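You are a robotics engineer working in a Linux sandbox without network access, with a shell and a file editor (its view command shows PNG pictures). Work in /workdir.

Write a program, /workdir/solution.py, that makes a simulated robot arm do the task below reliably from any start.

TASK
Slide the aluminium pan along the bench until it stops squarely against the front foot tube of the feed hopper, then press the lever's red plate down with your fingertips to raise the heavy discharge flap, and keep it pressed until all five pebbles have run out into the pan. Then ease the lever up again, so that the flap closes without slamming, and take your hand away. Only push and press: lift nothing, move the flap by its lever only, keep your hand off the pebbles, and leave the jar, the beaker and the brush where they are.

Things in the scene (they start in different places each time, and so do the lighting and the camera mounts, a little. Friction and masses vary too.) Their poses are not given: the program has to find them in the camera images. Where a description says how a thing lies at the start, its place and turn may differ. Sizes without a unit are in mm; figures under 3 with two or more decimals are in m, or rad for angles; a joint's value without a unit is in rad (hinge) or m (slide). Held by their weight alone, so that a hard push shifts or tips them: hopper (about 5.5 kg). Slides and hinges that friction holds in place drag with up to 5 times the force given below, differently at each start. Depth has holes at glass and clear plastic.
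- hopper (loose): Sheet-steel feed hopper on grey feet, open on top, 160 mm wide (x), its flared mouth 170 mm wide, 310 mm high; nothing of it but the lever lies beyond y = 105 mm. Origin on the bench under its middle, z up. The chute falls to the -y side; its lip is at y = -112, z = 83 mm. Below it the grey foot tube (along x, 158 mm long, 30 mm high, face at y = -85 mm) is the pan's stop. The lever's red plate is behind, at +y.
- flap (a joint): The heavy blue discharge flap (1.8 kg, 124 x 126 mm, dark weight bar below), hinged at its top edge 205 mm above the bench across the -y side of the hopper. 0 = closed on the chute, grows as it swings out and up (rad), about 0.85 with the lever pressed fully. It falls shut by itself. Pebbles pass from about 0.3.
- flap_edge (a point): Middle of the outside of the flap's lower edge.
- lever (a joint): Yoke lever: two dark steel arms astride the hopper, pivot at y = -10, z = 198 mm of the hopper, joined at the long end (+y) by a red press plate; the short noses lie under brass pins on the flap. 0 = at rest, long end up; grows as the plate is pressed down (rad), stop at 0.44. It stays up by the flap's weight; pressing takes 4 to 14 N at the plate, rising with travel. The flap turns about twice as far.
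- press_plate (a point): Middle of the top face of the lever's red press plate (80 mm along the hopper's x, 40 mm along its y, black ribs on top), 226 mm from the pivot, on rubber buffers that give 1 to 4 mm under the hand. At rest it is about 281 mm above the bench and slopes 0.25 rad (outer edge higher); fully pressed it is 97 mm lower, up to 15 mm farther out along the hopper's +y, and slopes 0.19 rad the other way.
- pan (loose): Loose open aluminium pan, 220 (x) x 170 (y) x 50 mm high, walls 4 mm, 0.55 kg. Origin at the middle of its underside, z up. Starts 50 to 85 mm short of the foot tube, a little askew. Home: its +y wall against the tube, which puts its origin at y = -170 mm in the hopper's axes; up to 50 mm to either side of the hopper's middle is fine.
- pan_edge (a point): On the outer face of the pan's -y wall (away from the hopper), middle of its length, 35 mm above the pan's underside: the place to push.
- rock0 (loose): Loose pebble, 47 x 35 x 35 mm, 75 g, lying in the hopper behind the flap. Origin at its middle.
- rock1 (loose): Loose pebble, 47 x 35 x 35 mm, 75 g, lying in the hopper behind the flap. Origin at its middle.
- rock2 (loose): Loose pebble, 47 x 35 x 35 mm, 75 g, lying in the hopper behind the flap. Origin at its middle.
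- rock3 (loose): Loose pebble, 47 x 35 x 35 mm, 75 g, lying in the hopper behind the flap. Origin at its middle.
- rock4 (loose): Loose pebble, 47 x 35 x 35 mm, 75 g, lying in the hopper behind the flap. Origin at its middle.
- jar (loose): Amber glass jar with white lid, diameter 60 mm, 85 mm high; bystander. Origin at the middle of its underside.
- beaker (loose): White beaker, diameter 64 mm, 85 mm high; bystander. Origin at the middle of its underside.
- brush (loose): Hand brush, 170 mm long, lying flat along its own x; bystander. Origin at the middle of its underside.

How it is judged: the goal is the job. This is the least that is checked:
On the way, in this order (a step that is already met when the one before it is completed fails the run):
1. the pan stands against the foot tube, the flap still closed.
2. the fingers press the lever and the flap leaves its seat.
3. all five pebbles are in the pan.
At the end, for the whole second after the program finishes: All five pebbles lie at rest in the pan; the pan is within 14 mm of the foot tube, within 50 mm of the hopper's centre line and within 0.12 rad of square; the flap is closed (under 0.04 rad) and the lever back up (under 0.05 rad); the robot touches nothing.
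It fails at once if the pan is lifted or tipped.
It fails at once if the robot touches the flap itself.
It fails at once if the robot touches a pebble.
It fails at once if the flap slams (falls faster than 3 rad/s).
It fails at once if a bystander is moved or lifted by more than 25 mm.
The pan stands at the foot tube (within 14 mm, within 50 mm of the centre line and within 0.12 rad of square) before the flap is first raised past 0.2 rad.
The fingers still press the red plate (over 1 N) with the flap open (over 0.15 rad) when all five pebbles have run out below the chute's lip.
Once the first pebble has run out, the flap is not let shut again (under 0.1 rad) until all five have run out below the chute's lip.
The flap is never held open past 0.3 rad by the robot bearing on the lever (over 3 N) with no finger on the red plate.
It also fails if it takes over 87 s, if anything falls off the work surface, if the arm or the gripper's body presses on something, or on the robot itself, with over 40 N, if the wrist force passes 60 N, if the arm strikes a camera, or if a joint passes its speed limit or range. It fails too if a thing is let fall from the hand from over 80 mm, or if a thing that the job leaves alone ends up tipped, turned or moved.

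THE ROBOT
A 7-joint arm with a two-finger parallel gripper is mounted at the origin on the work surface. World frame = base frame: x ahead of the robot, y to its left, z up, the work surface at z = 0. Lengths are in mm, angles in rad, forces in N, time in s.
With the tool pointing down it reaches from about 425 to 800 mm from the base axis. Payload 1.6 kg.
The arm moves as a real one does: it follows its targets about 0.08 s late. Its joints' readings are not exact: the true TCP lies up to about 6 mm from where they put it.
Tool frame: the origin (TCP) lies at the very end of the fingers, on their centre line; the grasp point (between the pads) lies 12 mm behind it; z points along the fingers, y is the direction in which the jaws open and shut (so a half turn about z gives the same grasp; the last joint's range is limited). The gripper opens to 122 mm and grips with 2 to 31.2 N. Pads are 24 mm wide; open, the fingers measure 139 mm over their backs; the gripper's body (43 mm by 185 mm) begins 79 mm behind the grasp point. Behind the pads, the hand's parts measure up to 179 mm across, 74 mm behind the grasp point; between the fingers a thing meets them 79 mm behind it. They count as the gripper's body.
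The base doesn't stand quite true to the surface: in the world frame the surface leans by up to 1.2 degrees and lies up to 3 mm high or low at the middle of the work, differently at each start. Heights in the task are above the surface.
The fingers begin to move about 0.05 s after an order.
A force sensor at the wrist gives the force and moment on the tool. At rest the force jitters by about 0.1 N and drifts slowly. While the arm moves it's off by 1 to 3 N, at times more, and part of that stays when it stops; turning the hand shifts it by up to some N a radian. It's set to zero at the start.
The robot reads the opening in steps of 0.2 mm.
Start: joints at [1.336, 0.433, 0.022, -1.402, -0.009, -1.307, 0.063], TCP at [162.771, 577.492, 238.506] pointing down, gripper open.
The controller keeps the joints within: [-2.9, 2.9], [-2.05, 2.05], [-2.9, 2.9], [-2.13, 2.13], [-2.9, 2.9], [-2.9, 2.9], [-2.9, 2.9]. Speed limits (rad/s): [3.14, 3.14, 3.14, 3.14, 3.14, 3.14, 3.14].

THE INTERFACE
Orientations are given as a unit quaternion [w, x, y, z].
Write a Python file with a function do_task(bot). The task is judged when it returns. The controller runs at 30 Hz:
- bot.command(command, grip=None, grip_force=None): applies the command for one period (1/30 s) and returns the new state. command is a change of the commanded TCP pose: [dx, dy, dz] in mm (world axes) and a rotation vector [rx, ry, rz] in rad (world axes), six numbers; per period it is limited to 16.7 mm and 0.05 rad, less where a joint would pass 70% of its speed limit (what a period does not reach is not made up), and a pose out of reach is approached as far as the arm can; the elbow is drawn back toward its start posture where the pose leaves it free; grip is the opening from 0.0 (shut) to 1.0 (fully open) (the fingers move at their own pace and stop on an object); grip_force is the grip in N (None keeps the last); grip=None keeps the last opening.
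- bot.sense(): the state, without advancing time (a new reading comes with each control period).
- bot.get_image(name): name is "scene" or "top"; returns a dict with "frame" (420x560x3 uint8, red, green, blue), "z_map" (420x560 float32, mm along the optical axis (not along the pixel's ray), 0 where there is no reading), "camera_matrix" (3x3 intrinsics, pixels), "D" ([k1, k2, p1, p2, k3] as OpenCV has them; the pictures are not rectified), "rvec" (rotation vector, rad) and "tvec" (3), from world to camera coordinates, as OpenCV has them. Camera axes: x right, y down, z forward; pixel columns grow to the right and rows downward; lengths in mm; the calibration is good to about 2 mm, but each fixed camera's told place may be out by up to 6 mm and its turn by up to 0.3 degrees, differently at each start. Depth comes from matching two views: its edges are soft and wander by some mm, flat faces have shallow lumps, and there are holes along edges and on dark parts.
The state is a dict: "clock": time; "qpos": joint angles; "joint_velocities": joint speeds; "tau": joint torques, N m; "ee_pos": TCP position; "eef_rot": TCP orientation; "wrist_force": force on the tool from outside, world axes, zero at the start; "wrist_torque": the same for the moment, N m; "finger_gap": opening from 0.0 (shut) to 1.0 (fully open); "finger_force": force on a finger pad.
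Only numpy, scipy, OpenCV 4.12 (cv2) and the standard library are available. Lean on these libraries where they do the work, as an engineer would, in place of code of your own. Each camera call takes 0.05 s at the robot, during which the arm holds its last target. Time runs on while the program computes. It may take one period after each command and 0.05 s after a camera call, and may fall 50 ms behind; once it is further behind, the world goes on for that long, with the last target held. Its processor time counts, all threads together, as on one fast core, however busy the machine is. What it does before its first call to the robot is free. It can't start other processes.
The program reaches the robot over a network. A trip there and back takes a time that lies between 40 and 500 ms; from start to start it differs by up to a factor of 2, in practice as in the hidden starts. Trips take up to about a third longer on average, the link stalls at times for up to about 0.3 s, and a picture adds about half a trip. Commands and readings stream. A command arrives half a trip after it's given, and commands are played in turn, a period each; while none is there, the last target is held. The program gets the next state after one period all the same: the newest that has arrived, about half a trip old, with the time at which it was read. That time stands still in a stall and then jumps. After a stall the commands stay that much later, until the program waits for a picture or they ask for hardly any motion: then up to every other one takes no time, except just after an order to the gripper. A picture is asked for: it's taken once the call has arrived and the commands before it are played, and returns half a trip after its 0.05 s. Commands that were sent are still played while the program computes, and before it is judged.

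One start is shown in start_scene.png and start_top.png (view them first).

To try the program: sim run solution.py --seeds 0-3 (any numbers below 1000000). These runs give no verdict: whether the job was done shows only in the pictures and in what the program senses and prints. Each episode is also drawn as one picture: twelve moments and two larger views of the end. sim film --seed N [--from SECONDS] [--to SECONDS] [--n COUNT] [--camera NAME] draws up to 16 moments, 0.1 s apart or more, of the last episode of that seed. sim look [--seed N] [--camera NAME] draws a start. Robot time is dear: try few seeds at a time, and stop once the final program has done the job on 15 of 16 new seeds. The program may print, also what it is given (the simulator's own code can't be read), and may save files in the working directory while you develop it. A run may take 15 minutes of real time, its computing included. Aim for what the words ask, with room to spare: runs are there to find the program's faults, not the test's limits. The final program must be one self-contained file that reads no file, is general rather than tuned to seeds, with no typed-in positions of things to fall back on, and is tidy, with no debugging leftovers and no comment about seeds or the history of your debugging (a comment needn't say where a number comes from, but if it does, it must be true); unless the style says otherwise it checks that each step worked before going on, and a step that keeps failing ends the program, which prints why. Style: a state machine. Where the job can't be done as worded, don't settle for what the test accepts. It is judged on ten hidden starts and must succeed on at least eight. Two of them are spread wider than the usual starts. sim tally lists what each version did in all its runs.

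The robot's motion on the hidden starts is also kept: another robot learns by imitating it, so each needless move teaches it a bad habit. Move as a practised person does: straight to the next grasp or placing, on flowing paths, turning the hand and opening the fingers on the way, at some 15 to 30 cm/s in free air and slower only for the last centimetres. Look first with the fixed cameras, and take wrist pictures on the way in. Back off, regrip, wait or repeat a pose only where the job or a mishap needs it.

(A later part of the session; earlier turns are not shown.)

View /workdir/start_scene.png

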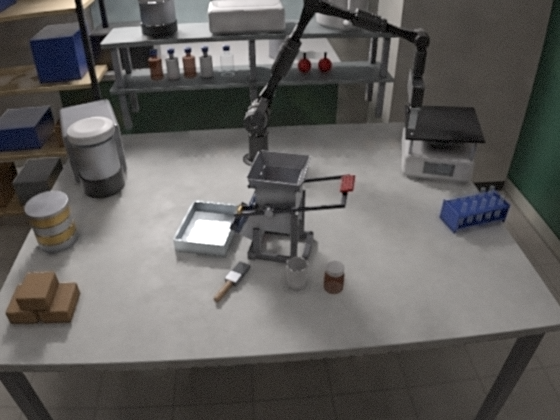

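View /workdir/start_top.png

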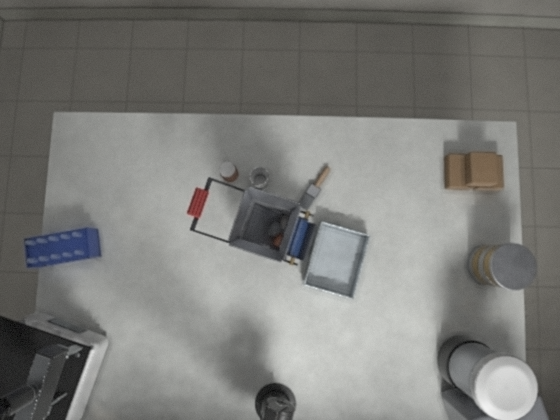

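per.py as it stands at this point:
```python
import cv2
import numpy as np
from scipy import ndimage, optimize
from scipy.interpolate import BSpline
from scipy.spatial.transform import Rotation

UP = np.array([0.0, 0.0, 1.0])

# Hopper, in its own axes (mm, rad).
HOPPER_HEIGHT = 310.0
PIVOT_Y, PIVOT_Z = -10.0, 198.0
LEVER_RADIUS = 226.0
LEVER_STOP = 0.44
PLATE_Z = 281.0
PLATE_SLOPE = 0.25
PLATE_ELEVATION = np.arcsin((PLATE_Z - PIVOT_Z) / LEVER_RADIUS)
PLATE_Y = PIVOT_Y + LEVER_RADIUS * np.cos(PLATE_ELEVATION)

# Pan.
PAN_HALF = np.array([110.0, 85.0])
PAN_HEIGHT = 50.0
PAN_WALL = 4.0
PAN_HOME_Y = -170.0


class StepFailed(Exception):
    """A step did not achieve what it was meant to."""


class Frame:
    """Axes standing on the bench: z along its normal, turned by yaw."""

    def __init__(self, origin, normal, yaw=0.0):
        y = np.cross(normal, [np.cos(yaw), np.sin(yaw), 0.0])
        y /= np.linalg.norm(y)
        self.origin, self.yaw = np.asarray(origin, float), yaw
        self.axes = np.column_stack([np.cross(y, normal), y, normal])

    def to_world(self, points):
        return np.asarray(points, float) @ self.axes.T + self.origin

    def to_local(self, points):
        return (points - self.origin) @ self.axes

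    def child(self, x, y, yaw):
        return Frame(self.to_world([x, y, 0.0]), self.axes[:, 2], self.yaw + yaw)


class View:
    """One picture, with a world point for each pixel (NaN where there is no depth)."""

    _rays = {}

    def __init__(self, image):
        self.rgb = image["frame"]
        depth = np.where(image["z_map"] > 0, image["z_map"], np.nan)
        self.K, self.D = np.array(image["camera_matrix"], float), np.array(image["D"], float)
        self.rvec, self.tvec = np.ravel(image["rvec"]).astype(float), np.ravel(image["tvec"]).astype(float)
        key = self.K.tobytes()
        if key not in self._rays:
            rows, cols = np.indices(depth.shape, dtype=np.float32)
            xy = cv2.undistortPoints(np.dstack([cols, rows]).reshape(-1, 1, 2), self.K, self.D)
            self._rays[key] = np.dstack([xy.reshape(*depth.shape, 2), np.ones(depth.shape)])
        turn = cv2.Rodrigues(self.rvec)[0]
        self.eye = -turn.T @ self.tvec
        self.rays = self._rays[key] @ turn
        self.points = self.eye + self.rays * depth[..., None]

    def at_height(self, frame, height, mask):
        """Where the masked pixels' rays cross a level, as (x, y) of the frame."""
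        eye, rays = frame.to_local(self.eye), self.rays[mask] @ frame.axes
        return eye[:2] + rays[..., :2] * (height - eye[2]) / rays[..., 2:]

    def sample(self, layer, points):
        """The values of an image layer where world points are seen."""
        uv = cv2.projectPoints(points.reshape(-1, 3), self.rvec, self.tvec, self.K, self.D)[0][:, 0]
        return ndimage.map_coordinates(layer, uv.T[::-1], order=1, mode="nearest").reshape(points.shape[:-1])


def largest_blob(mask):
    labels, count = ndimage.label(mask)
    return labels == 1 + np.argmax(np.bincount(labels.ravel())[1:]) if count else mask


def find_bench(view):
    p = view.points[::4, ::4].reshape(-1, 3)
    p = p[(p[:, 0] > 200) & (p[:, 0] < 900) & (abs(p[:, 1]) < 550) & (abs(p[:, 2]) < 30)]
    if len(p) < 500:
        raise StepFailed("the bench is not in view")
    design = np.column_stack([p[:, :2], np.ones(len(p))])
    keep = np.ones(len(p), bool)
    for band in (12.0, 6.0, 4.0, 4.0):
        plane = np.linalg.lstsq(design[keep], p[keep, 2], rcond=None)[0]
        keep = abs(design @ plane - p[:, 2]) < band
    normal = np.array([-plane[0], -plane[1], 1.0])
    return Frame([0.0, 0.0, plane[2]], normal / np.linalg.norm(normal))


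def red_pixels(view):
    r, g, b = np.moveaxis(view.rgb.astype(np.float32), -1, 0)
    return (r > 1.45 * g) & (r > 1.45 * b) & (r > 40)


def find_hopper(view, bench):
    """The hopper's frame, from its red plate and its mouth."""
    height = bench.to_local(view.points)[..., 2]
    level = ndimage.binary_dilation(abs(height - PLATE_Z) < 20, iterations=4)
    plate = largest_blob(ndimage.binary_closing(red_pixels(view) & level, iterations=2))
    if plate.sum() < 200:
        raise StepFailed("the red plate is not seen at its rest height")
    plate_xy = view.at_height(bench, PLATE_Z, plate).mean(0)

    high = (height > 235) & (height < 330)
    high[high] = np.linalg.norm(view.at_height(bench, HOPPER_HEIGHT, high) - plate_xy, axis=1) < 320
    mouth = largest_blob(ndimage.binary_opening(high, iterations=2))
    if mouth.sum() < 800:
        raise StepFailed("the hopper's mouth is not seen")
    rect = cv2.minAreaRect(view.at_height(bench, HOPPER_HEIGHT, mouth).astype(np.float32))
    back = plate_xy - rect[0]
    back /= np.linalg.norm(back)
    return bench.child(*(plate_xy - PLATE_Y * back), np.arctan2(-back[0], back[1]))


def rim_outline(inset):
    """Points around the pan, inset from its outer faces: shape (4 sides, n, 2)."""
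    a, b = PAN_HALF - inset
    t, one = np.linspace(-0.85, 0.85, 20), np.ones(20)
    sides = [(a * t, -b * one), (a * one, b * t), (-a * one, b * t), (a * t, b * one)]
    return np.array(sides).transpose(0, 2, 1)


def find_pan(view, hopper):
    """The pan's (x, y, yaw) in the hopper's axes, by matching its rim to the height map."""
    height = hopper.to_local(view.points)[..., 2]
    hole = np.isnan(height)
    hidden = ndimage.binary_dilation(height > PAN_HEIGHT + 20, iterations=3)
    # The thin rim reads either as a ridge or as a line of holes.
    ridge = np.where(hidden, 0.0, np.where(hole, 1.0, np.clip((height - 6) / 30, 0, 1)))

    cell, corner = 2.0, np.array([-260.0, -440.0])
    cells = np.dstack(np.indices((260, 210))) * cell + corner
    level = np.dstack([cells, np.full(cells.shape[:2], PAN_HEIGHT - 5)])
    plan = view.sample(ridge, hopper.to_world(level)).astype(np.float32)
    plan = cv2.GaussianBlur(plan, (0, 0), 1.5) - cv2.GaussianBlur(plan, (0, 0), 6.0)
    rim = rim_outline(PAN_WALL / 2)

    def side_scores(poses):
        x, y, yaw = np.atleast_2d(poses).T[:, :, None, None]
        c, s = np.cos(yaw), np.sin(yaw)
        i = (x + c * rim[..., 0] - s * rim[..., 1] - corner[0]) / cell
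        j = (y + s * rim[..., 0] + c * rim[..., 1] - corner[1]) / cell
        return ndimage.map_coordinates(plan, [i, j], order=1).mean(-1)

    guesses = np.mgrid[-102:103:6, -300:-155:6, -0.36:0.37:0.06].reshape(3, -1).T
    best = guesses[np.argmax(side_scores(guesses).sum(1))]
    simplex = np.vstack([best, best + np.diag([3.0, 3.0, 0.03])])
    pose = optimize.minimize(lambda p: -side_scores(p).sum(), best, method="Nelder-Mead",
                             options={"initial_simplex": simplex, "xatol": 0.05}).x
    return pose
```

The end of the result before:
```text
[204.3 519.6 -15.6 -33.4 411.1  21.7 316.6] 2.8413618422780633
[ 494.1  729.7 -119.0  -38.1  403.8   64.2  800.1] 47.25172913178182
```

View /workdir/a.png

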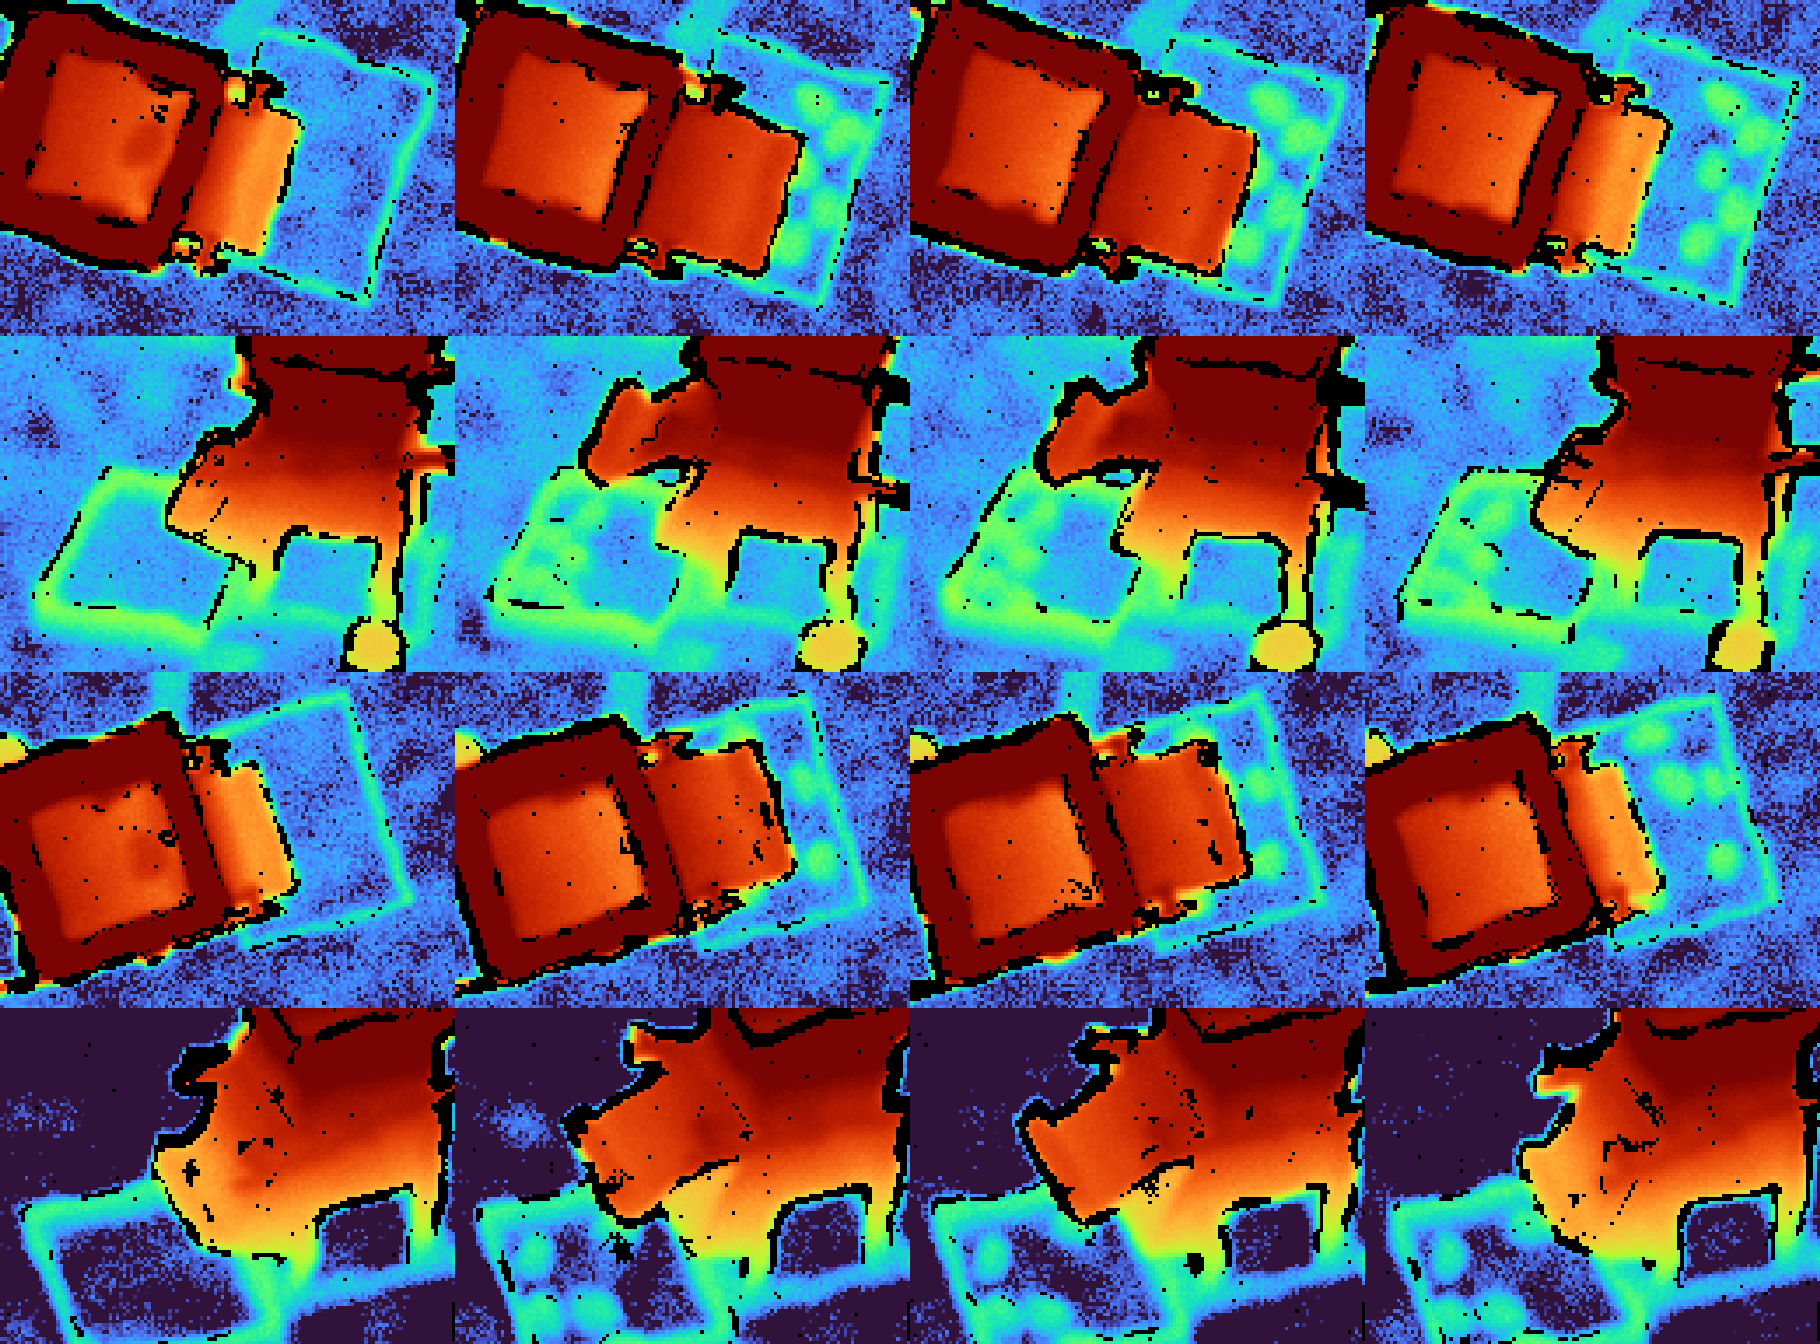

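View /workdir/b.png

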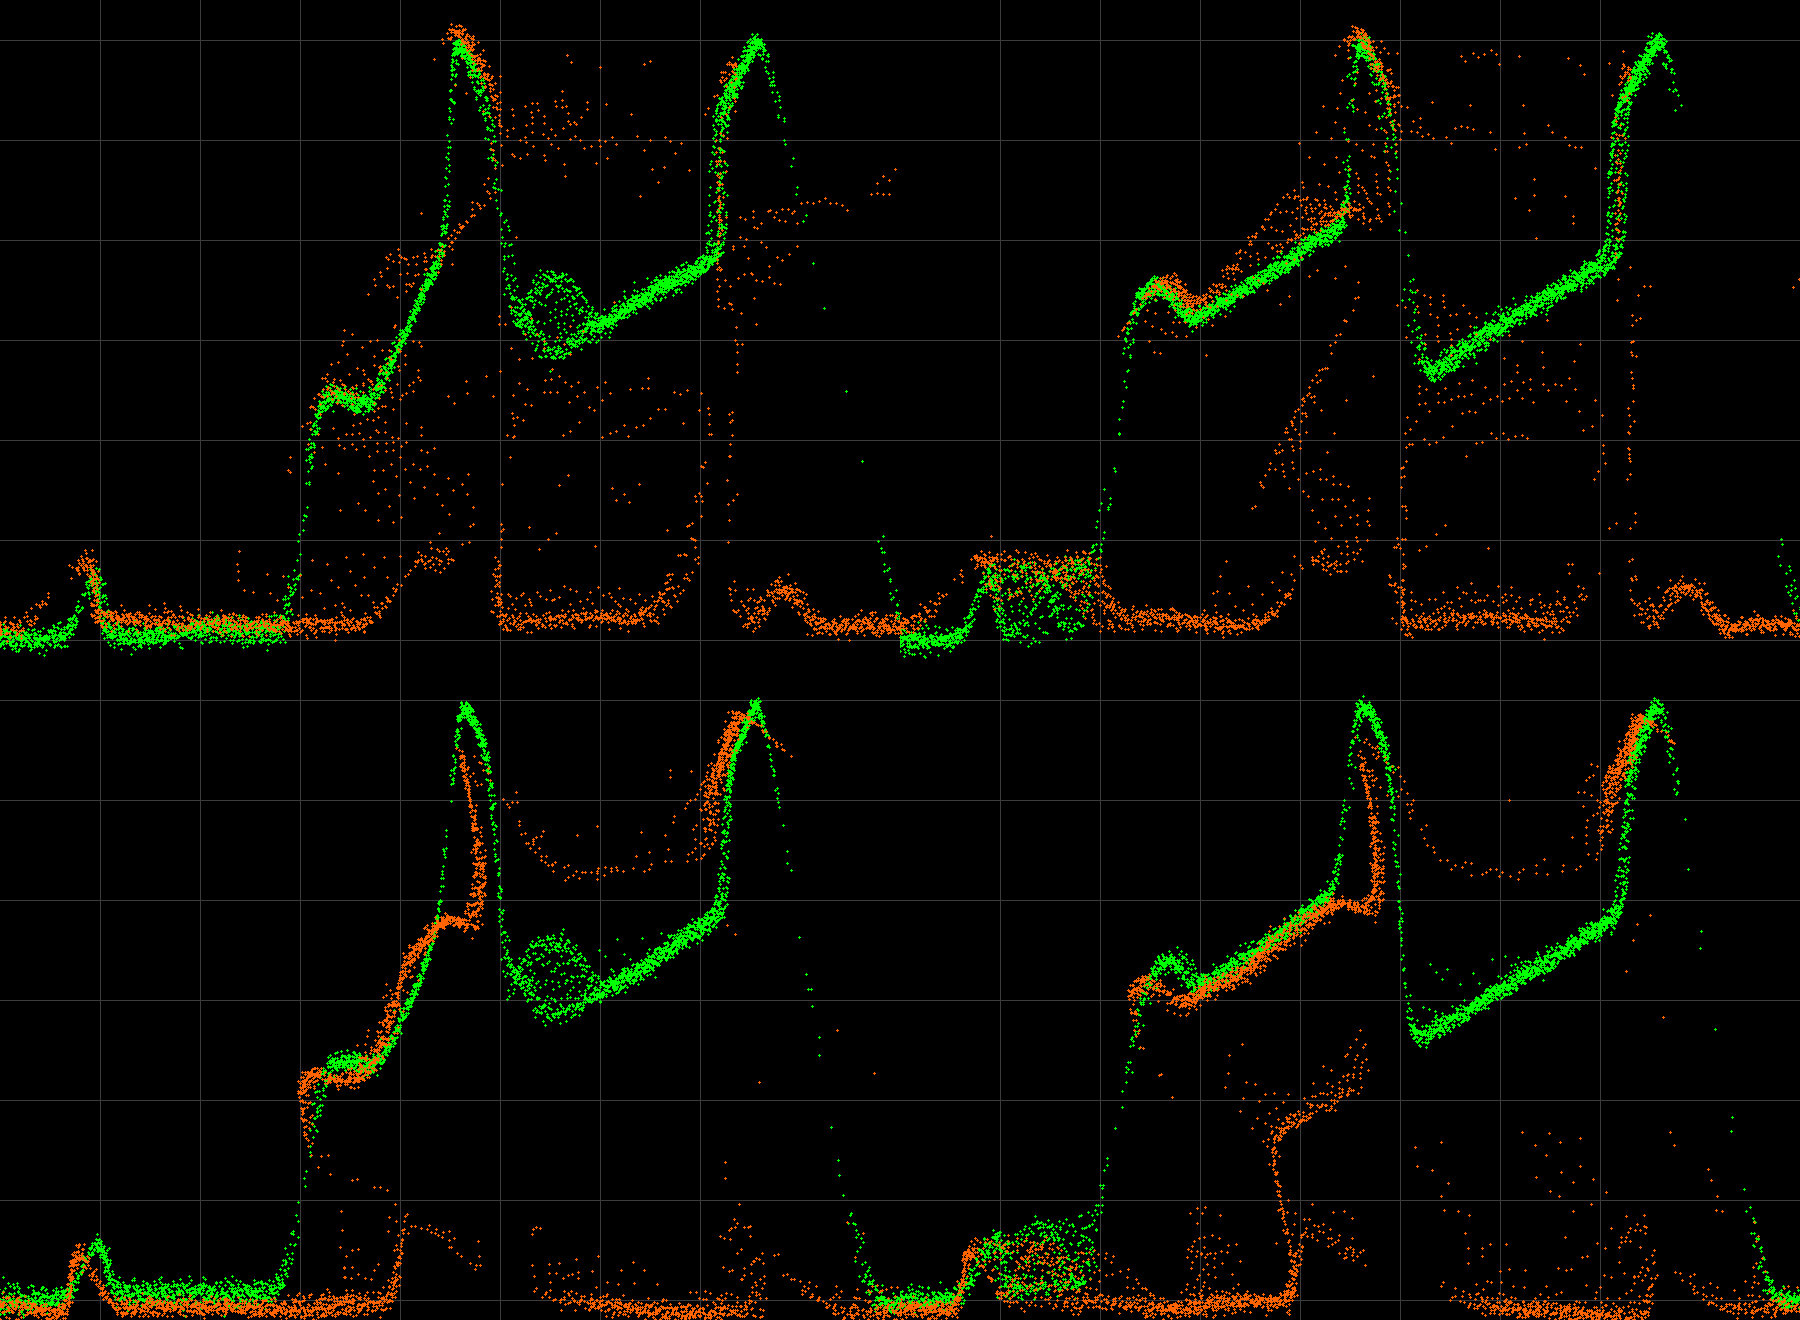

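```bash
cd /workdir; cat > solution.py <<'E'
"""Slide the pan under the hopper, press the lever until the pebbles are out, ease it up.

Lengths are in mm, angles in rad, forces in N. Most of the work is done in the hopper's axes.
"""

import cv2
import numpy as np
from scipy import ndimage, optimize
from scipy.interpolate import BSpline
from scipy.spatial import cKDTree
from scipy.spatial.transform import Rotation

# Hopper.
HOPPER_HEIGHT = 310.0
MOUTH_SIZE = 165.0
LIP_Y, LIP_Z = -112.0, 83.0
CHUTE_RISE = 0.65
PIVOT_Y, PIVOT_Z = -10.0, 198.0
LEVER_RADIUS = 226.0
PLATE_Z = 281.0
PLATE_Y = PIVOT_Y + np.sqrt(LEVER_RADIUS**2 - (PLATE_Z - PIVOT_Z) ** 2)
PLATE_AREA = 80.0 * 40.0

# Pan, pebbles and brush.
PAN_HALF = np.array([110.0, 85.0])
PAN_HEIGHT = 50.0
PAN_WALL = 4.0
PAN_HOME_Y = -170.0
PEBBLES = 5
BRUSH_LENGTH, BRUSH_HEAD_WIDTH, BRUSH_HANDLE_WIDTH = 170.0, 46.0, 20.0

# Robot.
PERIOD = 1 / 30
START_TARGET = np.array([162.771, 577.492, 238.506])
FINGER_HALF_WIDTH = 12.0
HALF_OPENING = 61.0
TOOL_LENGTH = 317.0             # wrist to TCP
SHOULDER_HEIGHT = 205.0
WRIST_RANGE = (450.0, 900.0)    # comfortable distances from shoulder to wrist
LAST_JOINT_RANGE = 2.8
TOOL_DOWN = Rotation.from_matrix([[0, 1, 0], [1, 0, 0], [0, 0, -1]])    # jaws along x

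# Motion.
FREE_SPEED, PUSH_SPEED, LEVER_SPEED, TOUCH_SPEED = 280.0, 70.0, 55.0, 25.0
ACCELERATION = 700.0
TRAVEL_Z = 375.0
PUSH_Z = 28.0
HOVER_Z = PLATE_Z + 25.0
STANDOFF = 26.0                 # gap to a pan wall while the fingers come down beside it
MAX_SLANT = 0.6                 # sideways over forward travel that a push from behind can give
MAX_OFF_CENTRE = 30.0
PRESS_DEPTH = 92.0
SEAT_FORCE, TOUCH_FORCE, MAX_PUSH_FORCE, MAX_PRESS_FORCE = 4.0, 2.5, 14.0, 30.0
MAX_TRIES = 3


class StepFailed(Exception):
    """A step did not achieve what it was meant to."""


# ---------------------------------------------------------------- geometry

class Frame:
    """Axes standing on the bench: z along its normal, turned by yaw."""

    def __init__(self, origin, normal, yaw=0.0):
        y = np.cross(normal, [np.cos(yaw), np.sin(yaw), 0.0])
        y /= np.linalg.norm(y)
        self.origin, self.yaw = np.asarray(origin, float), yaw
        self.axes = np.column_stack([np.cross(y, normal), y, normal])

    def to_world(self, points):
        return np.asarray(points, float) @ self.axes.T + self.origin

    def to_local(self, points):
        return (points - self.origin) @ self.axes

    def child(self, x, y, yaw):
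        return Frame(self.to_world([x, y, 0.0]), self.axes[:, 2], self.yaw + yaw)


def turned(xy, yaw):
    """Plane vectors turned by yaw; the arguments broadcast."""
    x, y = np.moveaxis(np.asarray(xy, float), -1, 0)
    return np.stack([x * np.cos(yaw) - y * np.sin(yaw), x * np.sin(yaw) + y * np.cos(yaw)], -1)


def on_pan(pose, xy):
    """Points given in the axes of a pan at pose (x, y, yaw), in the hopper's axes."""
    return pose[..., :2] + turned(xy, pose[..., 2])


def gap_to_pan(pose, xy):
    """Distance of points from the pan's outline, negative inside it."""
    beyond = abs(turned(xy - pose[..., :2], -pose[..., 2])) - PAN_HALF
    return np.linalg.norm(np.maximum(beyond, 0), axis=-1) + np.minimum(beyond.max(-1), 0)


def curve(*points):
    """A smooth path from the first point to the last, shaped by those between."""
    degree = min(3, len(points) - 1)
    knots = np.r_[np.zeros(degree), np.linspace(0, 1, len(points) - degree + 1), np.ones(degree)]
    return BSpline(knots, np.array(points, float), degree)(np.linspace(0, 1, 300))


def length_along(path):
    return np.r_[0.0, np.cumsum(np.linalg.norm(np.diff(path, axis=0), axis=1))]


# -------------------------------------------------------------- perception

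class View:
    """Pictures from one camera, averaged, with a world point per pixel (NaN in holes)."""

    _rays = {}

    def __init__(self, *images):
        self.rgb = np.mean([image["frame"] for image in images], axis=0, dtype=np.float32)
        depths = np.array([image["z_map"] for image in images])
        readings = (depths > 0).sum(0)
        depth = np.where(2 * readings > len(images), depths.sum(0) / np.maximum(readings, 1), np.nan)
        self.K = np.array(images[0]["camera_matrix"], float)
        self.D, self.rvec, self.tvec = (np.ravel(images[0][k]).astype(float) for k in ("D", "rvec", "tvec"))
        lens = self.K.tobytes()
        if lens not in self._rays:
            rows, cols = np.indices(depth.shape, dtype=np.float32)
            xy = cv2.undistortPoints(np.dstack([cols, rows]).reshape(-1, 1, 2), self.K, self.D)
            self._rays[lens] = np.dstack([xy.reshape(*depth.shape, 2), np.ones(depth.shape)])
        turn = cv2.Rodrigues(self.rvec)[0]
        self.eye = -turn.T @ self.tvec
        self.rays = self._rays[lens] @ turn
        self.points = self.eye + self.rays * depth[..., None]

    def at_height(self, frame, height, mask):
        """Where the masked pixels' rays cross a level, as (x, y) of the frame."""
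        eye, rays = frame.to_local(self.eye), self.rays[mask] @ frame.axes
        return (eye[:2] + rays[:, :2] * (height - eye[2]) / rays[:, 2:]).astype(np.float32)

    def sample(self, layer, points):
        """The values of an image layer where world points are seen."""
        uv = cv2.projectPoints(points.reshape(-1, 3), self.rvec, self.tvec, self.K, self.D)[0][:, 0]
        values = ndimage.map_coordinates(layer, uv.T[::-1], output=np.float32, order=1, mode="nearest")
        return values.reshape(points.shape[:-1])

    def excess_red(self, channel):
        """Red against another colour channel, free of brightness and of the light's tint."""
        red, other = self.rgb[..., 0], self.rgb[..., channel]
        excess = (red - other) / (red + other + 10)
        return excess - np.median(excess[::8, ::8])


def blobs(mask, min_pixels):
    labels = ndimage.label(mask)[0]
    return [labels == i for i in np.flatnonzero(np.bincount(labels.ravel()) >= min_pixels) if i]


def find_bench(view):
    p = view.points[::4, ::4].reshape(-1, 3)
    p = p[(p[:, 0] > 200) & (p[:, 0] < 900) & (abs(p[:, 1]) < 550) & (abs(p[:, 2]) < 35)]
    if len(p) < 500:
        raise StepFailed("the bench is not in view")
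    design = np.column_stack([p[:, :2], np.ones(len(p))])
    keep = np.ones(len(p), bool)
    for band in (12.0, 6.0, 4.0, 4.0):
        plane = np.linalg.lstsq(design[keep], p[keep, 2], rcond=None)[0]
        keep = abs(design @ plane - p[:, 2]) < band
    normal = np.array([-plane[0], -plane[1], 1.0])
    return Frame([0.0, 0.0, plane[2]], normal / np.linalg.norm(normal))


def find_hopper(view, bench):
    """The hopper's frame, from two high blobs: its square mouth and the plate behind it."""
    height = bench.to_local(view.points)[..., 2]
    high = blobs(ndimage.binary_opening((height > 235) & (height < 330), iterations=2), 100)
    pairs = []
    for mouth in high:
        middle, size, _ = cv2.minAreaRect(view.at_height(bench, HOPPER_HEIGHT, mouth))
        for plate in high:
            distance = np.linalg.norm(view.at_height(bench, PLATE_Z, plate).mean(0) - middle)
            misfit = [*np.subtract(size, MOUTH_SIZE), distance - PLATE_Y, np.median(height[plate]) - PLATE_Z]
            pairs.append((np.abs(misfit).max(), middle, plate))
    misfit, middle, plate = min(pairs, key=lambda pair: pair[0], default=(np.inf, None, None))
    if misfit > 25:
        raise StepFailed("the hopper and its press plate are not found")

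    # Colour outlines the plate more sharply than depth does, unless glare washes it out.
    redness = view.excess_red(1)
    red = ndimage.binary_dilation(plate, iterations=4) & (redness > max(0.03, np.median(redness[plate]) / 2))
    red = ndimage.binary_opening(ndimage.binary_closing(red, iterations=2), np.ones((3, 3)))
    pixel_area = ((bench.to_local(view.eye)[2] - PLATE_Z) / view.K[0, 0]) ** 2
    if 0.75 < red.sum() * pixel_area / PLATE_AREA < 1.3:
        plate = red
    plate_xy = view.at_height(bench, PLATE_Z, plate).mean(0)
    back = (plate_xy - middle) / np.linalg.norm(plate_xy - middle)
    return bench.child(*(plate_xy - PLATE_Y * back), np.arctan2(-back[0], back[1]))


def find_pan(view, hopper):
    """The pan's (x, y, yaw) in the hopper's axes, by matching its rim to the height map."""
    height = hopper.to_local(view.points)[..., 2]
    hidden = ndimage.binary_dilation(height > PAN_HEIGHT + 20, iterations=5)
    # The thin rim reads either as a ridge or as a line of holes.
    ridge = np.where(hidden, 0.0, np.nan_to_num(np.clip((height - 6) / 30, 0, 1), nan=1.0))

    cell, corner = 2.0, np.array([-230.0, -430.0])
    cells = np.dstack(np.indices((230, 200))) * cell + corner
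    plan = view.sample(ridge, hopper.to_world(np.dstack([cells, np.full(cells.shape[:2], PAN_HEIGHT - 5)])))
    plan = cv2.GaussianBlur(plan, (0, 0), 1.5) - cv2.GaussianBlur(plan, (0, 0), 6.0)
    along, edge = np.linspace(-0.9, 0.9, 20), np.ones(20)
    sides = np.array([(along, -edge), (edge, along), (-edge, along), (along, edge)])
    rim = sides.transpose(0, 2, 1) * (PAN_HALF - PAN_WALL / 2)

    def side_scores(poses):
        index = (on_pan(poses[..., None, None, :], rim) - corner) / cell
        return ndimage.map_coordinates(plan, np.moveaxis(index, -1, 0), order=1).mean(-1)

    guesses = np.mgrid[-90:91:6, -300:-155:6, -0.36:0.37:0.06].reshape(3, -1).T
    best = guesses[np.argmax(side_scores(guesses).sum(1))]
    simplex = np.vstack([best, best + np.diag([3.0, 3.0, 0.03])])
    pose = optimize.minimize(lambda p: -side_scores(p).sum(), best, method="Nelder-Mead",
                             options={"initial_simplex": simplex, "xatol": 0.05}).x
    scores = side_scores(pose)
    if min(scores[0] + scores[3], scores[1] + scores[2]) < 0.12:
        raise StepFailed("the pan is not found")
    return pose


def find_brush(view, hopper, pan):
    """Points on the brush's outline in the hopper's axes; none if it is not near the pan."""
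    points = hopper.to_local(view.points)
    height = ndimage.median_filter(np.nan_to_num(points[..., 2], nan=100.0), 3)
    free = ~ndimage.binary_dilation(height > 40, iterations=3) & (abs(gap_to_pan(pan, points[..., :2]) - 160) < 150)
    wood = view.excess_red(2) > 0.1
    found = blobs(ndimage.binary_opening(ndimage.binary_closing(free & ((height > 9) | wood))), 120)
    if not found:
        return np.empty((0, 2))
    xy = view.at_height(hopper, 15.0, max(found, key=lambda blob: ((blob & wood).sum(), blob.sum())))

    # The hopper may hide the near end, so the outline is laid out from the far end.
    middle = xy.mean(0)
    axis = np.linalg.svd(xy - middle, full_matrices=False)[2][0]
    axis *= np.sign(axis @ middle)
    across = turned(axis, np.pi / 2)
    reach = (xy - middle) @ axis
    far_end = np.percentile(reach, 99.7)
    far_width = np.ptp(xy[reach > far_end - 50] @ across)
    widths = [BRUSH_HANDLE_WIDTH, BRUSH_HEAD_WIDTH]
    if far_width > np.mean(widths):
        widths = [BRUSH_HEAD_WIDTH, BRUSH_HEAD_WIDTH]
    length, side = np.mgrid[0:1:18j, -0.5:0.5:5j].reshape(2, -1)
    return (middle + np.outer(far_end - length * BRUSH_LENGTH, axis)
            + np.outer(side * np.where(length < 0.45, *widths), across))


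def hopper_is_empty(top, hopper):
    """Whether the part of the chute that shows through the mouth is bare."""
    x, y, z = hopper.to_local(top.points).reshape(-1, 3).T
    above = z - (LIP_Z + CHUTE_RISE * (y - LIP_Y))
    return np.count_nonzero((abs(x) < 42) & (abs(y - 5) < 35) & (above > 16) & (above < 75)) < 25


def count_pebbles(top, scene, hopper, pan):
    return PEBBLES


def rest_heights(top, hopper):
    """Heights of a patch on the flap and of the press plate, to tell that both are at rest."""
    x, y, z = hopper.to_local(top.points).reshape(-1, 3).T
    patches = [(abs(x) < 35) & (abs(y - middle) < 10) & (z > LIP_Z) for middle in (LIP_Y + 15, PLATE_Y)]
    if not all(patch.any() for patch in patches):
        raise StepFailed("the flap or the press plate is not in view")
    return np.array([np.median(z[patch]) for patch in patches])


# ---------------------------------------------------------------- planning

def slide_poses(pan, goal_x, slant):
    """Pan poses on a push home that drifts toward goal_x at a slant and squares the pan."""
    travel = max(PAN_HOME_Y - pan[1], 5.0)
    ahead = np.linspace(0, travel, 40)
    aside = np.clip(goal_x - pan[0], -slant * ahead, slant * ahead)
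    return np.column_stack([pan[0] + aside, pan[1] + ahead, pan[2] * np.clip(1 - ahead / (0.85 * travel), 0, 1)])


def clearance(poses, brush):
    return gap_to_pan(np.atleast_2d(poses)[:, None], brush).min(initial=np.inf)


def home_x(brush):
    """The place along the foot tube nearest the centre line that leaves room to the brush."""
    places = sorted(np.arange(-MAX_OFF_CENTRE, MAX_OFF_CENTRE + 1, 2), key=abs)
    return max(places, key=lambda x: min(clearance([x, PAN_HOME_Y, 0.0], brush), 14.0))


def plan_slide(pan, brush):
    """The straightest push home that passes the brush well, or else the one that passes it best."""
    goal = home_x(brush)
    direct = min(abs(goal - pan[0]) / max(PAN_HOME_Y - pan[1] - 8, 5.0), MAX_SLANT)
    slides = [slide_poses(pan, goal, slant) for slant in np.linspace(direct, MAX_SLANT, 8)]
    return max(slides, key=lambda poses: min(clearance(poses, brush), 12.0))


def lever_path(from_z, to_z):
    """The fingertips' path between two heights: the plate's arc, and plumb above it."""
    z = np.linspace(from_z, to_z, 100)
    y = PIVOT_Y + np.sqrt(LEVER_RADIUS**2 - (np.minimum(z, PLATE_Z) - PIVOT_Z) ** 2)
    return np.column_stack([np.zeros_like(z), y, z])


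def pan_fault(pan, max_gap):
    """What is wrong with where the pan stands, or None if it is home."""
    gap = PAN_HOME_Y - pan[1]
    if gap > max_gap or abs(pan[0]) > 44 or abs(pan[2]) > 0.08:
        return f"the pan is {gap:.0f} mm from the tube, {pan[0]:.0f} mm aside and {pan[2]:.2f} rad askew"
    return None


# ------------------------------------------------------------------ motion

class Arm:
    """Streams smooth motions given in the hopper's axes, with the fingers pointing down."""

    def __init__(self, bot, hopper, pan):
        self.bot, self.hopper = bot, hopper
        self.state = bot.sense()
        # The arm rests a few mm off the target that the commands are added to.
        at_start = np.linalg.norm(self.state["ee_pos"] - START_TARGET) < 20
        self.target = hopper.to_local(START_TARGET if at_start else self.state["ee_pos"])
        self.turn = self.sent_turn = Rotation.from_quat(np.roll(self.state["eef_rot"], -1))
        self.speed = 0.0
        self.zero_force = np.zeros(3)
        # Of the hand's two equivalent turns, take the other only if the last joint needs it.
        x, y, _ = hopper.to_world([*on_pan(pan, [0, -PAN_HALF[1] - 50]), 0])
        last_joint = np.arctan2(y, x) - (np.pi / 2 + hopper.yaw + max(pan[2], 0))
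        self.half_turn = -np.pi if abs(last_joint) > LAST_JOINT_RANGE else 0.0

    @property
    def position(self):
        return self.hopper.to_local(self.state["ee_pos"])

    @property
    def force(self):
        return (self.state["wrist_force"] - self.zero_force) @ self.hopper.axes

    def tare(self):
        self.state = self.bot.sense()
        self.zero_force = np.array(self.state["wrist_force"])

    def facing(self, yaw):
        return Rotation.from_matrix(self.hopper.axes) * Rotation.from_euler("z", yaw + self.half_turn) * TOOL_DOWN

    def lean(self, target):
        """The tilt that keeps the wrist within reach; none over most of the bench."""
        x, y, z = self.hopper.to_world(target)
        radius = np.hypot(x, y)
        limits = np.sqrt(np.maximum(np.square(WRIST_RANGE) - (z + TOOL_LENGTH - SHOULDER_HEIGHT) ** 2, 0))
        angle = (radius - np.clip(radius, *limits)) / TOOL_LENGTH
        return Rotation.from_rotvec(np.array([y, -x, 0.0]) * angle / radius)

    def step(self, target, turn, grip=None):
        sent_turn = self.lean(target) * turn
        change = np.r_[self.hopper.axes @ (target - self.target), (sent_turn * self.sent_turn.inv()).as_rotvec()]
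        self.state = self.bot.command(change, grip=grip)
        self.speed = np.linalg.norm(change[:3]) / PERIOD
        self.target, self.turn, self.sent_turn = target, turn, sent_turn

    def hold(self, seconds):
        for _ in range(round(seconds / PERIOD)):
            self.step(self.target, self.turn)

    def timing(self, path, speed, end_speed):
        """When each path point is passed, within the speed limits and the acceleration."""
        s = length_along(path)
        limit = np.broadcast_to(speed, s.shape) ** 2.0
        limit[0], limit[-1] = self.speed**2, end_speed**2
        gain = 2 * ACCELERATION * s
        rising = np.minimum.accumulate(limit - gain) + gain
        falling = np.minimum.accumulate((limit + gain)[::-1])[::-1] - gain
        v = np.sqrt(np.maximum(np.minimum(rising, falling), 1.0))
        return np.r_[0.0, np.cumsum(2 * np.diff(s) / (v[1:] + v[:-1]))]

    def trace(self, path, speed, end_speed=0.0, yaws=None):
        """Follow a path in or near contact, yielding each period so that the caller can stop."""
        times = self.timing(path, speed, end_speed)
        for t in np.linspace(0, times[-1], int(times[-1] / PERIOD) + 2)[1:]:
            turn = self.turn if yaws is None else self.facing(np.interp(t, times, yaws))
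            self.step(np.array([np.interp(t, times, c) for c in path.T]), turn)
            yield

    def fly(self, path, yaw, end_speed=0.0, grip=None):
        """Follow a path in free air, turning on the way; the fingers move once above the pan."""
        s = length_along(path)
        bend = np.linalg.norm(np.gradient(np.gradient(path, s, axis=0), s, axis=0), axis=1)
        speed = np.clip(np.sqrt(ACCELERATION / (bend + 1e-9)), PUSH_SPEED, FREE_SPEED)
        speed = np.minimum(speed, PUSH_SPEED + 3.0 * (s[-1] - s))
        times = self.timing(path, speed, end_speed)
        start = self.turn
        swing = (self.facing(yaw) * start.inv()).as_rotvec()
        if self.half_turn and swing[2] > np.pi / 2:
            swing *= 1 - 2 * np.pi / np.linalg.norm(swing)
        for t in np.linspace(0, times[-1], int(times[-1] / PERIOD) + 2)[1:]:
            share = np.sin(np.pi / 2 * min(t / (0.8 * times[-1]), 1.0)) ** 2
            self.step(np.array([np.interp(t, times, c) for c in path.T]), Rotation.from_rotvec(share * swing) * start,
                      grip if self.position[2] > 2 * PAN_HEIGHT else None)

    def way_down_to(self, xy):
        """Points shaping a path from here to just above the pan's rim at xy."""
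        here = self.target
        if here[2] < PAN_HEIGHT + 20:
            hop = PAN_HEIGHT + 45
            return [here, [*here[:2], hop], [*(here[:2] + xy) / 2, hop], [*xy, hop], [*xy, PAN_HEIGHT]]
        points = [here]
        for share in (0.08, 0.35, 0.6, 0.85):
            point = self.hopper.to_world([*(here[:2] + share * (xy - here[:2])), TRAVEL_Z])
            point[:2] *= max(1.0, (WRIST_RANGE[0] + 30) / np.linalg.norm(point[:2]))
            points.append(self.hopper.to_local(point))
        return points + [[*xy, TRAVEL_Z / 2], [*xy, PAN_HEIGHT]]


# ----------------------------------------------------------- state machine

class Job:
    """Each state is a method that does one step, checks it and returns the next state."""

    def __init__(self, bot):
        self.bot = bot
        self.arm = self.hopper = self.pan = self.brush = self.at_rest = self.touch_z = None
        self.drained = False
        self.fault = None
        self.failures = {}

    def run(self):
        state = self.look
        while state:
            try:
                state = state()
            except StepFailed as failure:
                state = self.retry(state, failure)

    def retry(self, state, reason):
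        """The state to try again, or None once it has used up its tries."""
        self.failures[state] = self.failures.get(state, 0) + 1
        again = self.failures[state] < MAX_TRIES
        print(f"{'Trying again' if again else 'Giving up'} ({state.__name__}): {reason}")
        return state if again else None

    def view(self, camera, pictures=1):
        return View(*(self.bot.get_image(camera) for _ in range(pictures)))

    def needs_shift(self):
        """Whether a push from behind alone would hit the brush or end too far aside."""
        poses = plan_slide(self.pan, self.brush)
        blocked = clearance(poses, self.brush) < 6 or abs(poses[-1, 0]) > MAX_OFF_CENTRE + 6
        return blocked and abs(home_x(self.brush) - self.pan[0]) > 8

    def behind_pan(self, along=0.0):
        return on_pan(self.pan, [along, -PAN_HALF[1] - FINGER_HALF_WIDTH - STANDOFF])

    def look(self):
        top = self.view("top", 3)
        self.hopper = find_hopper(top, find_bench(top))
        self.pan = find_pan(top, self.hopper)
        self.brush = find_brush(top, self.hopper, self.pan)
        self.at_rest = rest_heights(top, self.hopper)
        self.arm = Arm(self.bot, self.hopper, self.pan)
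        return self.shift_pan if self.needs_shift() else self.push_pan

    def shift_pan(self):
        """Nudge the pan sideways with one finger, the other hanging free inside it."""
        arm = self.arm
        shift = home_x(self.brush) - self.pan[0]
        side = -np.sign(shift)
        touch = self.pan[:2] + [side * PAN_HALF[0], 0] - turned([side * HALF_OPENING, 0], self.pan[2])
        beside = touch + [side * STANDOFF, 0]
        near = touch + [side * 8, 0]
        arm.fly(curve(*arm.way_down_to(beside), [*beside, PUSH_Z], [*near, PUSH_Z]), self.pan[2], PUSH_SPEED, grip=1.0)
        arm.tare()
        for _ in arm.trace(curve(arm.target, [touch[0] + shift, touch[1], PUSH_Z]), PUSH_SPEED):
            if abs(arm.force[0]) > MAX_PUSH_FORCE:
                break
        self.pan = self.pan + [shift, 0, 0]
        here, above, *onward = arm.way_down_to(self.behind_pan())
        release = np.array([side * 10, 0, 0])
        arm.fly(curve(here, here + release + [0, 0, 5], above + release, *onward), self.pan[2])
        return self.check_shift

    def check_shift(self):
        self.pan = find_pan(self.view("top"), self.hopper)
        if self.needs_shift():
            return self.retry(self.shift_pan, "the pan's way to the foot tube is not clear")
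        return self.push_pan

    def push_pan(self):
        """Push with both fingers, spread so that the pan follows the hand, until the tube stops it."""
        arm = self.arm
        poses = plan_slide(self.pan, self.brush)
        # On a slanting push the hand sits to one side, so that it pushes through the pan's middle.
        aside, ahead = poses[1, :2] - poses[0, :2]
        along = -40.0 * aside / ahead
        poses = np.vstack([poses, poses[-1] + np.outer(np.arange(1, 29), [0, 1, 0])])
        tips = on_pan(poses, [along, -PAN_HALF[1] - FINGER_HALF_WIDTH])
        behind = self.behind_pan(along)
        way = [arm.target] if np.linalg.norm(arm.target[:2] - behind) < 50 else arm.way_down_to(behind)
        arm.fly(curve(*way, [*behind, PUSH_Z], [*tips[0], PUSH_Z]), self.pan[2], PUSH_SPEED, grip=1.0)

        home = PAN_HOME_Y - PAN_HALF[1] - FINGER_HALF_WIDTH
        speed = np.interp(tips[:, 1], [home - 18, home - 5], [PUSH_SPEED, TOUCH_SPEED])
        drags, felt = [-arm.force[1]], 0
        for _ in arm.trace(np.column_stack([tips, np.full(len(tips), PUSH_Z)]), speed, yaws=poses[:, 2]):
            push = -arm.force[1]
            if arm.position[1] < home - 18:
                drags.append(push)
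            else:
                felt = felt + 1 if push > np.median(drags[-10:]) + SEAT_FORCE else 0
            if felt >= 3 or push > MAX_PUSH_FORCE:
                break
        return self.finish_push

    def finish_push(self):
        """Back off the pan and swing over the hopper to the plate, which clears the view."""
        here = self.arm.target
        back = here[1] - 30
        self.arm.fly(curve(here, [here[0], back + 10, PUSH_Z], [here[0], back, PAN_HEIGHT], [here[0], back, 160],
                           [0, -190, TRAVEL_Z], [0, 0, TRAVEL_Z], [0, PLATE_Y, TRAVEL_Z], [0, PLATE_Y, HOVER_Z]),
                     0.0, grip=0.0)
        return self.withdraw if self.drained else self.check_pan

    def check_pan(self):
        self.pan = find_pan(self.view("top"), self.hopper)
        fault = pan_fault(self.pan, max_gap=7)
        if fault:
            return self.retry(self.shift_pan if self.needs_shift() else self.push_pan, fault)
        return self.press

    def press(self):
        """Feel for the plate, then take it down its arc to just short of the stop."""
        arm = self.arm
        arm.tare()
        self.touch_z, felt = PLATE_Z, []
        for _ in arm.trace(lever_path(arm.target[2], PLATE_Z - 45), LEVER_SPEED):
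            felt = felt + [arm.position[2]] if arm.force[2] > TOUCH_FORCE else []
            if len(felt) >= 3:
                break
        else:
            self.fault = "the fingers did not meet the press plate"
            return self.ease_up
        self.touch_z = felt[0]
        for _ in arm.trace(lever_path(arm.target[2], self.touch_z - PRESS_DEPTH), LEVER_SPEED):
            if arm.force[2] > MAX_PRESS_FORCE:
                break
        return self.drain

    def drain(self):
        self.arm.hold(0.3)
        top, scene = self.view("top"), self.view("scene")
        print(hopper_is_empty(top, self.hopper))
        self.drained = True
        return self.ease_up

    def ease_up(self):
        """Let the plate rise under the fingers, slowest where the flap meets its seat."""
        path = lever_path(self.arm.target[2], self.touch_z + 10)
        speed = np.interp(path[:, 2], [self.touch_z - 25, self.touch_z - 5], [PUSH_SPEED, TOUCH_SPEED])
        for _ in self.arm.trace(path, speed, TOUCH_SPEED):
            pass
        if self.drained:
            return self.withdraw
        self.arm.fly(curve(self.arm.target, self.arm.target + [0, 0, 20]), 0.0)
        self.arm.hold(0.4)
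        return self.retry(self.press, self.fault)

    def withdraw(self):
        here = self.arm.target
        self.arm.fly(curve(here, here + [0, 0, 40], here + [0, 45, 65]), 0.0)
        return self.check_end

    def check_end(self):
        top, scene = self.view("top"), self.view("scene")
        self.pan = find_pan(top, self.hopper)
        print(self.pan, rest_heights(top, self.hopper) - self.at_rest)
        return None


def do_task(bot):
    Job(bot).run()
E
cat > t6.py <<'E'
from solution import *
import pickle,sys,time,glob
np.set_printoptions(suppress=True,precision=2)
o=[]
for f in sys.argv[1:]:
    d=pickle.load(open(f,'rb'));ims=d['top'] if isinstance(d,dict) else [c for n,i,c in d[1][:3]]
    t0=time.process_time();v=View(*ims);h=find_hopper(v,find_bench(v));p=find_pan(v,h);b=find_brush(v,h,p);ps=plan_slide(p,b)
    print(f,h.origin,round(h.yaw,3),p,home_x(b),ps[-1],'slant %.2f clear %.1f'%((ps[1,0]-ps[0,0])/(ps[1,1]-ps[0,1]),clearance(ps,b)),hopper_is_empty(v,h),rest_heights(v,h),round(time.process_time()-t0,2))
    Y,X=np.meshgrid(np.arange(20,-200,-.5),np.arange(300,60,-.5));W=h.to_world(np.dstack([X,Y,X*0+15]))
    im=np.dstack([v.sample(v.rgb[...,k],W) for k in (2,1,0)]).astype(np.uint8).copy()
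    for x,y in b: cv2.circle(im,(int((20-y)*2),int((300-x)*2)),1,(0,0,255),-1)
    for x,y in on_pan(ps,[110,85]): cv2.circle(im,(int((20-y)*2),int((300-x)*2)),1,(0,255,0),-1)
    o.append(im)
while len(o)%4:o.append(o[0]*0)
cv2.imwrite('a.png',np.vstack([np.hstack(o[i:i+4]) for i in range(0,len(o),4)]))
E
sed 's/^    if 0.75 < red.sum/    print("area",red.sum() * pixel_area \/ PLATE_AREA, view.at_height(bench, PLATE_Z, plate).mean(0)-view.at_height(bench, PLATE_Z, red).mean(0),misfit)\n&/' solution.py > /tmp/solution.py; cp t6.py /tmp; python3 /tmp/t6.py data/s?.pkl
```

View /workdir/a.png

```text
area 0.9234873823251531 [ 4.15 -0.86] 7.9738616943359375
data/s0.pkl [500.12 116.03   3.5 ] -0.312 [  15.51 -224.31    0.06] -20.0 [ -17.07 -170.      0.  ] slant -0.60 clear 6.4 False [153.98 279.55] 0.2
area 0.8404589230202513 [ 0.81 -0.59] 8.532180786132812
data/s1.pkl [585.6  105.07   3.45] 0.279 [  -4.03 -238.99    0.  ] -30.0 [ -30. -170.    0.] slant -0.58 clear 11.1 False [149.93 276.96] 0.12
area 0.8510016689122408 [ 0.3  -0.66] 6.680328369140625
data/s2.pkl [543.51 -13.71   3.58] -0.262 [   6.48 -229.01   -0.11] -22.0 [ -22. -170.   -0.] slant -0.60 clear 4.5 False [147.35 279.42] 0.12
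area 0.8637512482254525 [ 2.45 -0.28] 6.355682373046875
data/s3.pkl [460.41  74.39  -0.15] 0.051 [ -19.77 -240.97   -0.09] -30.0 [ -30. -170.   -0.] slant -0.16 clear 15.1 False [158.85 278.82] 0.13
area 0.9023940685144818 [ 1.54 -1.77] 6.846771240234375
data/s4.pkl [509.83 -30.28  -7.75] -0.268 [   2.59 -244.5    -0.09] -20.0 [ -20. -170.   -0.] slant -0.34 clear 13.2 False [157.61 282.05] 0.13
area 0.8557090695339924 [-0.83 -0.23] 5.299560546875
data/s5.pkl [606.89  81.73  -0.38] -0.124 [ -27.12 -242.56   -0.12] -24.0 [ -24. -170.   -0.] slant 0.05 clear 10.8 False [155.5  278.05] 0.13
area 0.8743986358599976 [-1.03  2.48] 7.3907470703125
data/s6.pkl [590.97 119.18   5.74] -0.06 [  20.24 -232.02   -0.06] -16.0 [ -16. -170.   -0.] slant -0.60 clear -5.1 False [150.47 279.22] 0.14
area 0.8837205522386178 [-0.18  1.68] 6.385711669921875
data/s7.pkl [553.98 143.81   2.45] -0.164 [ -12.85 -223.72    0.07] -30.0 [ -30. -170.    0.] slant -0.60 clear 4.3 False [151.48 278.51] 0.13
```

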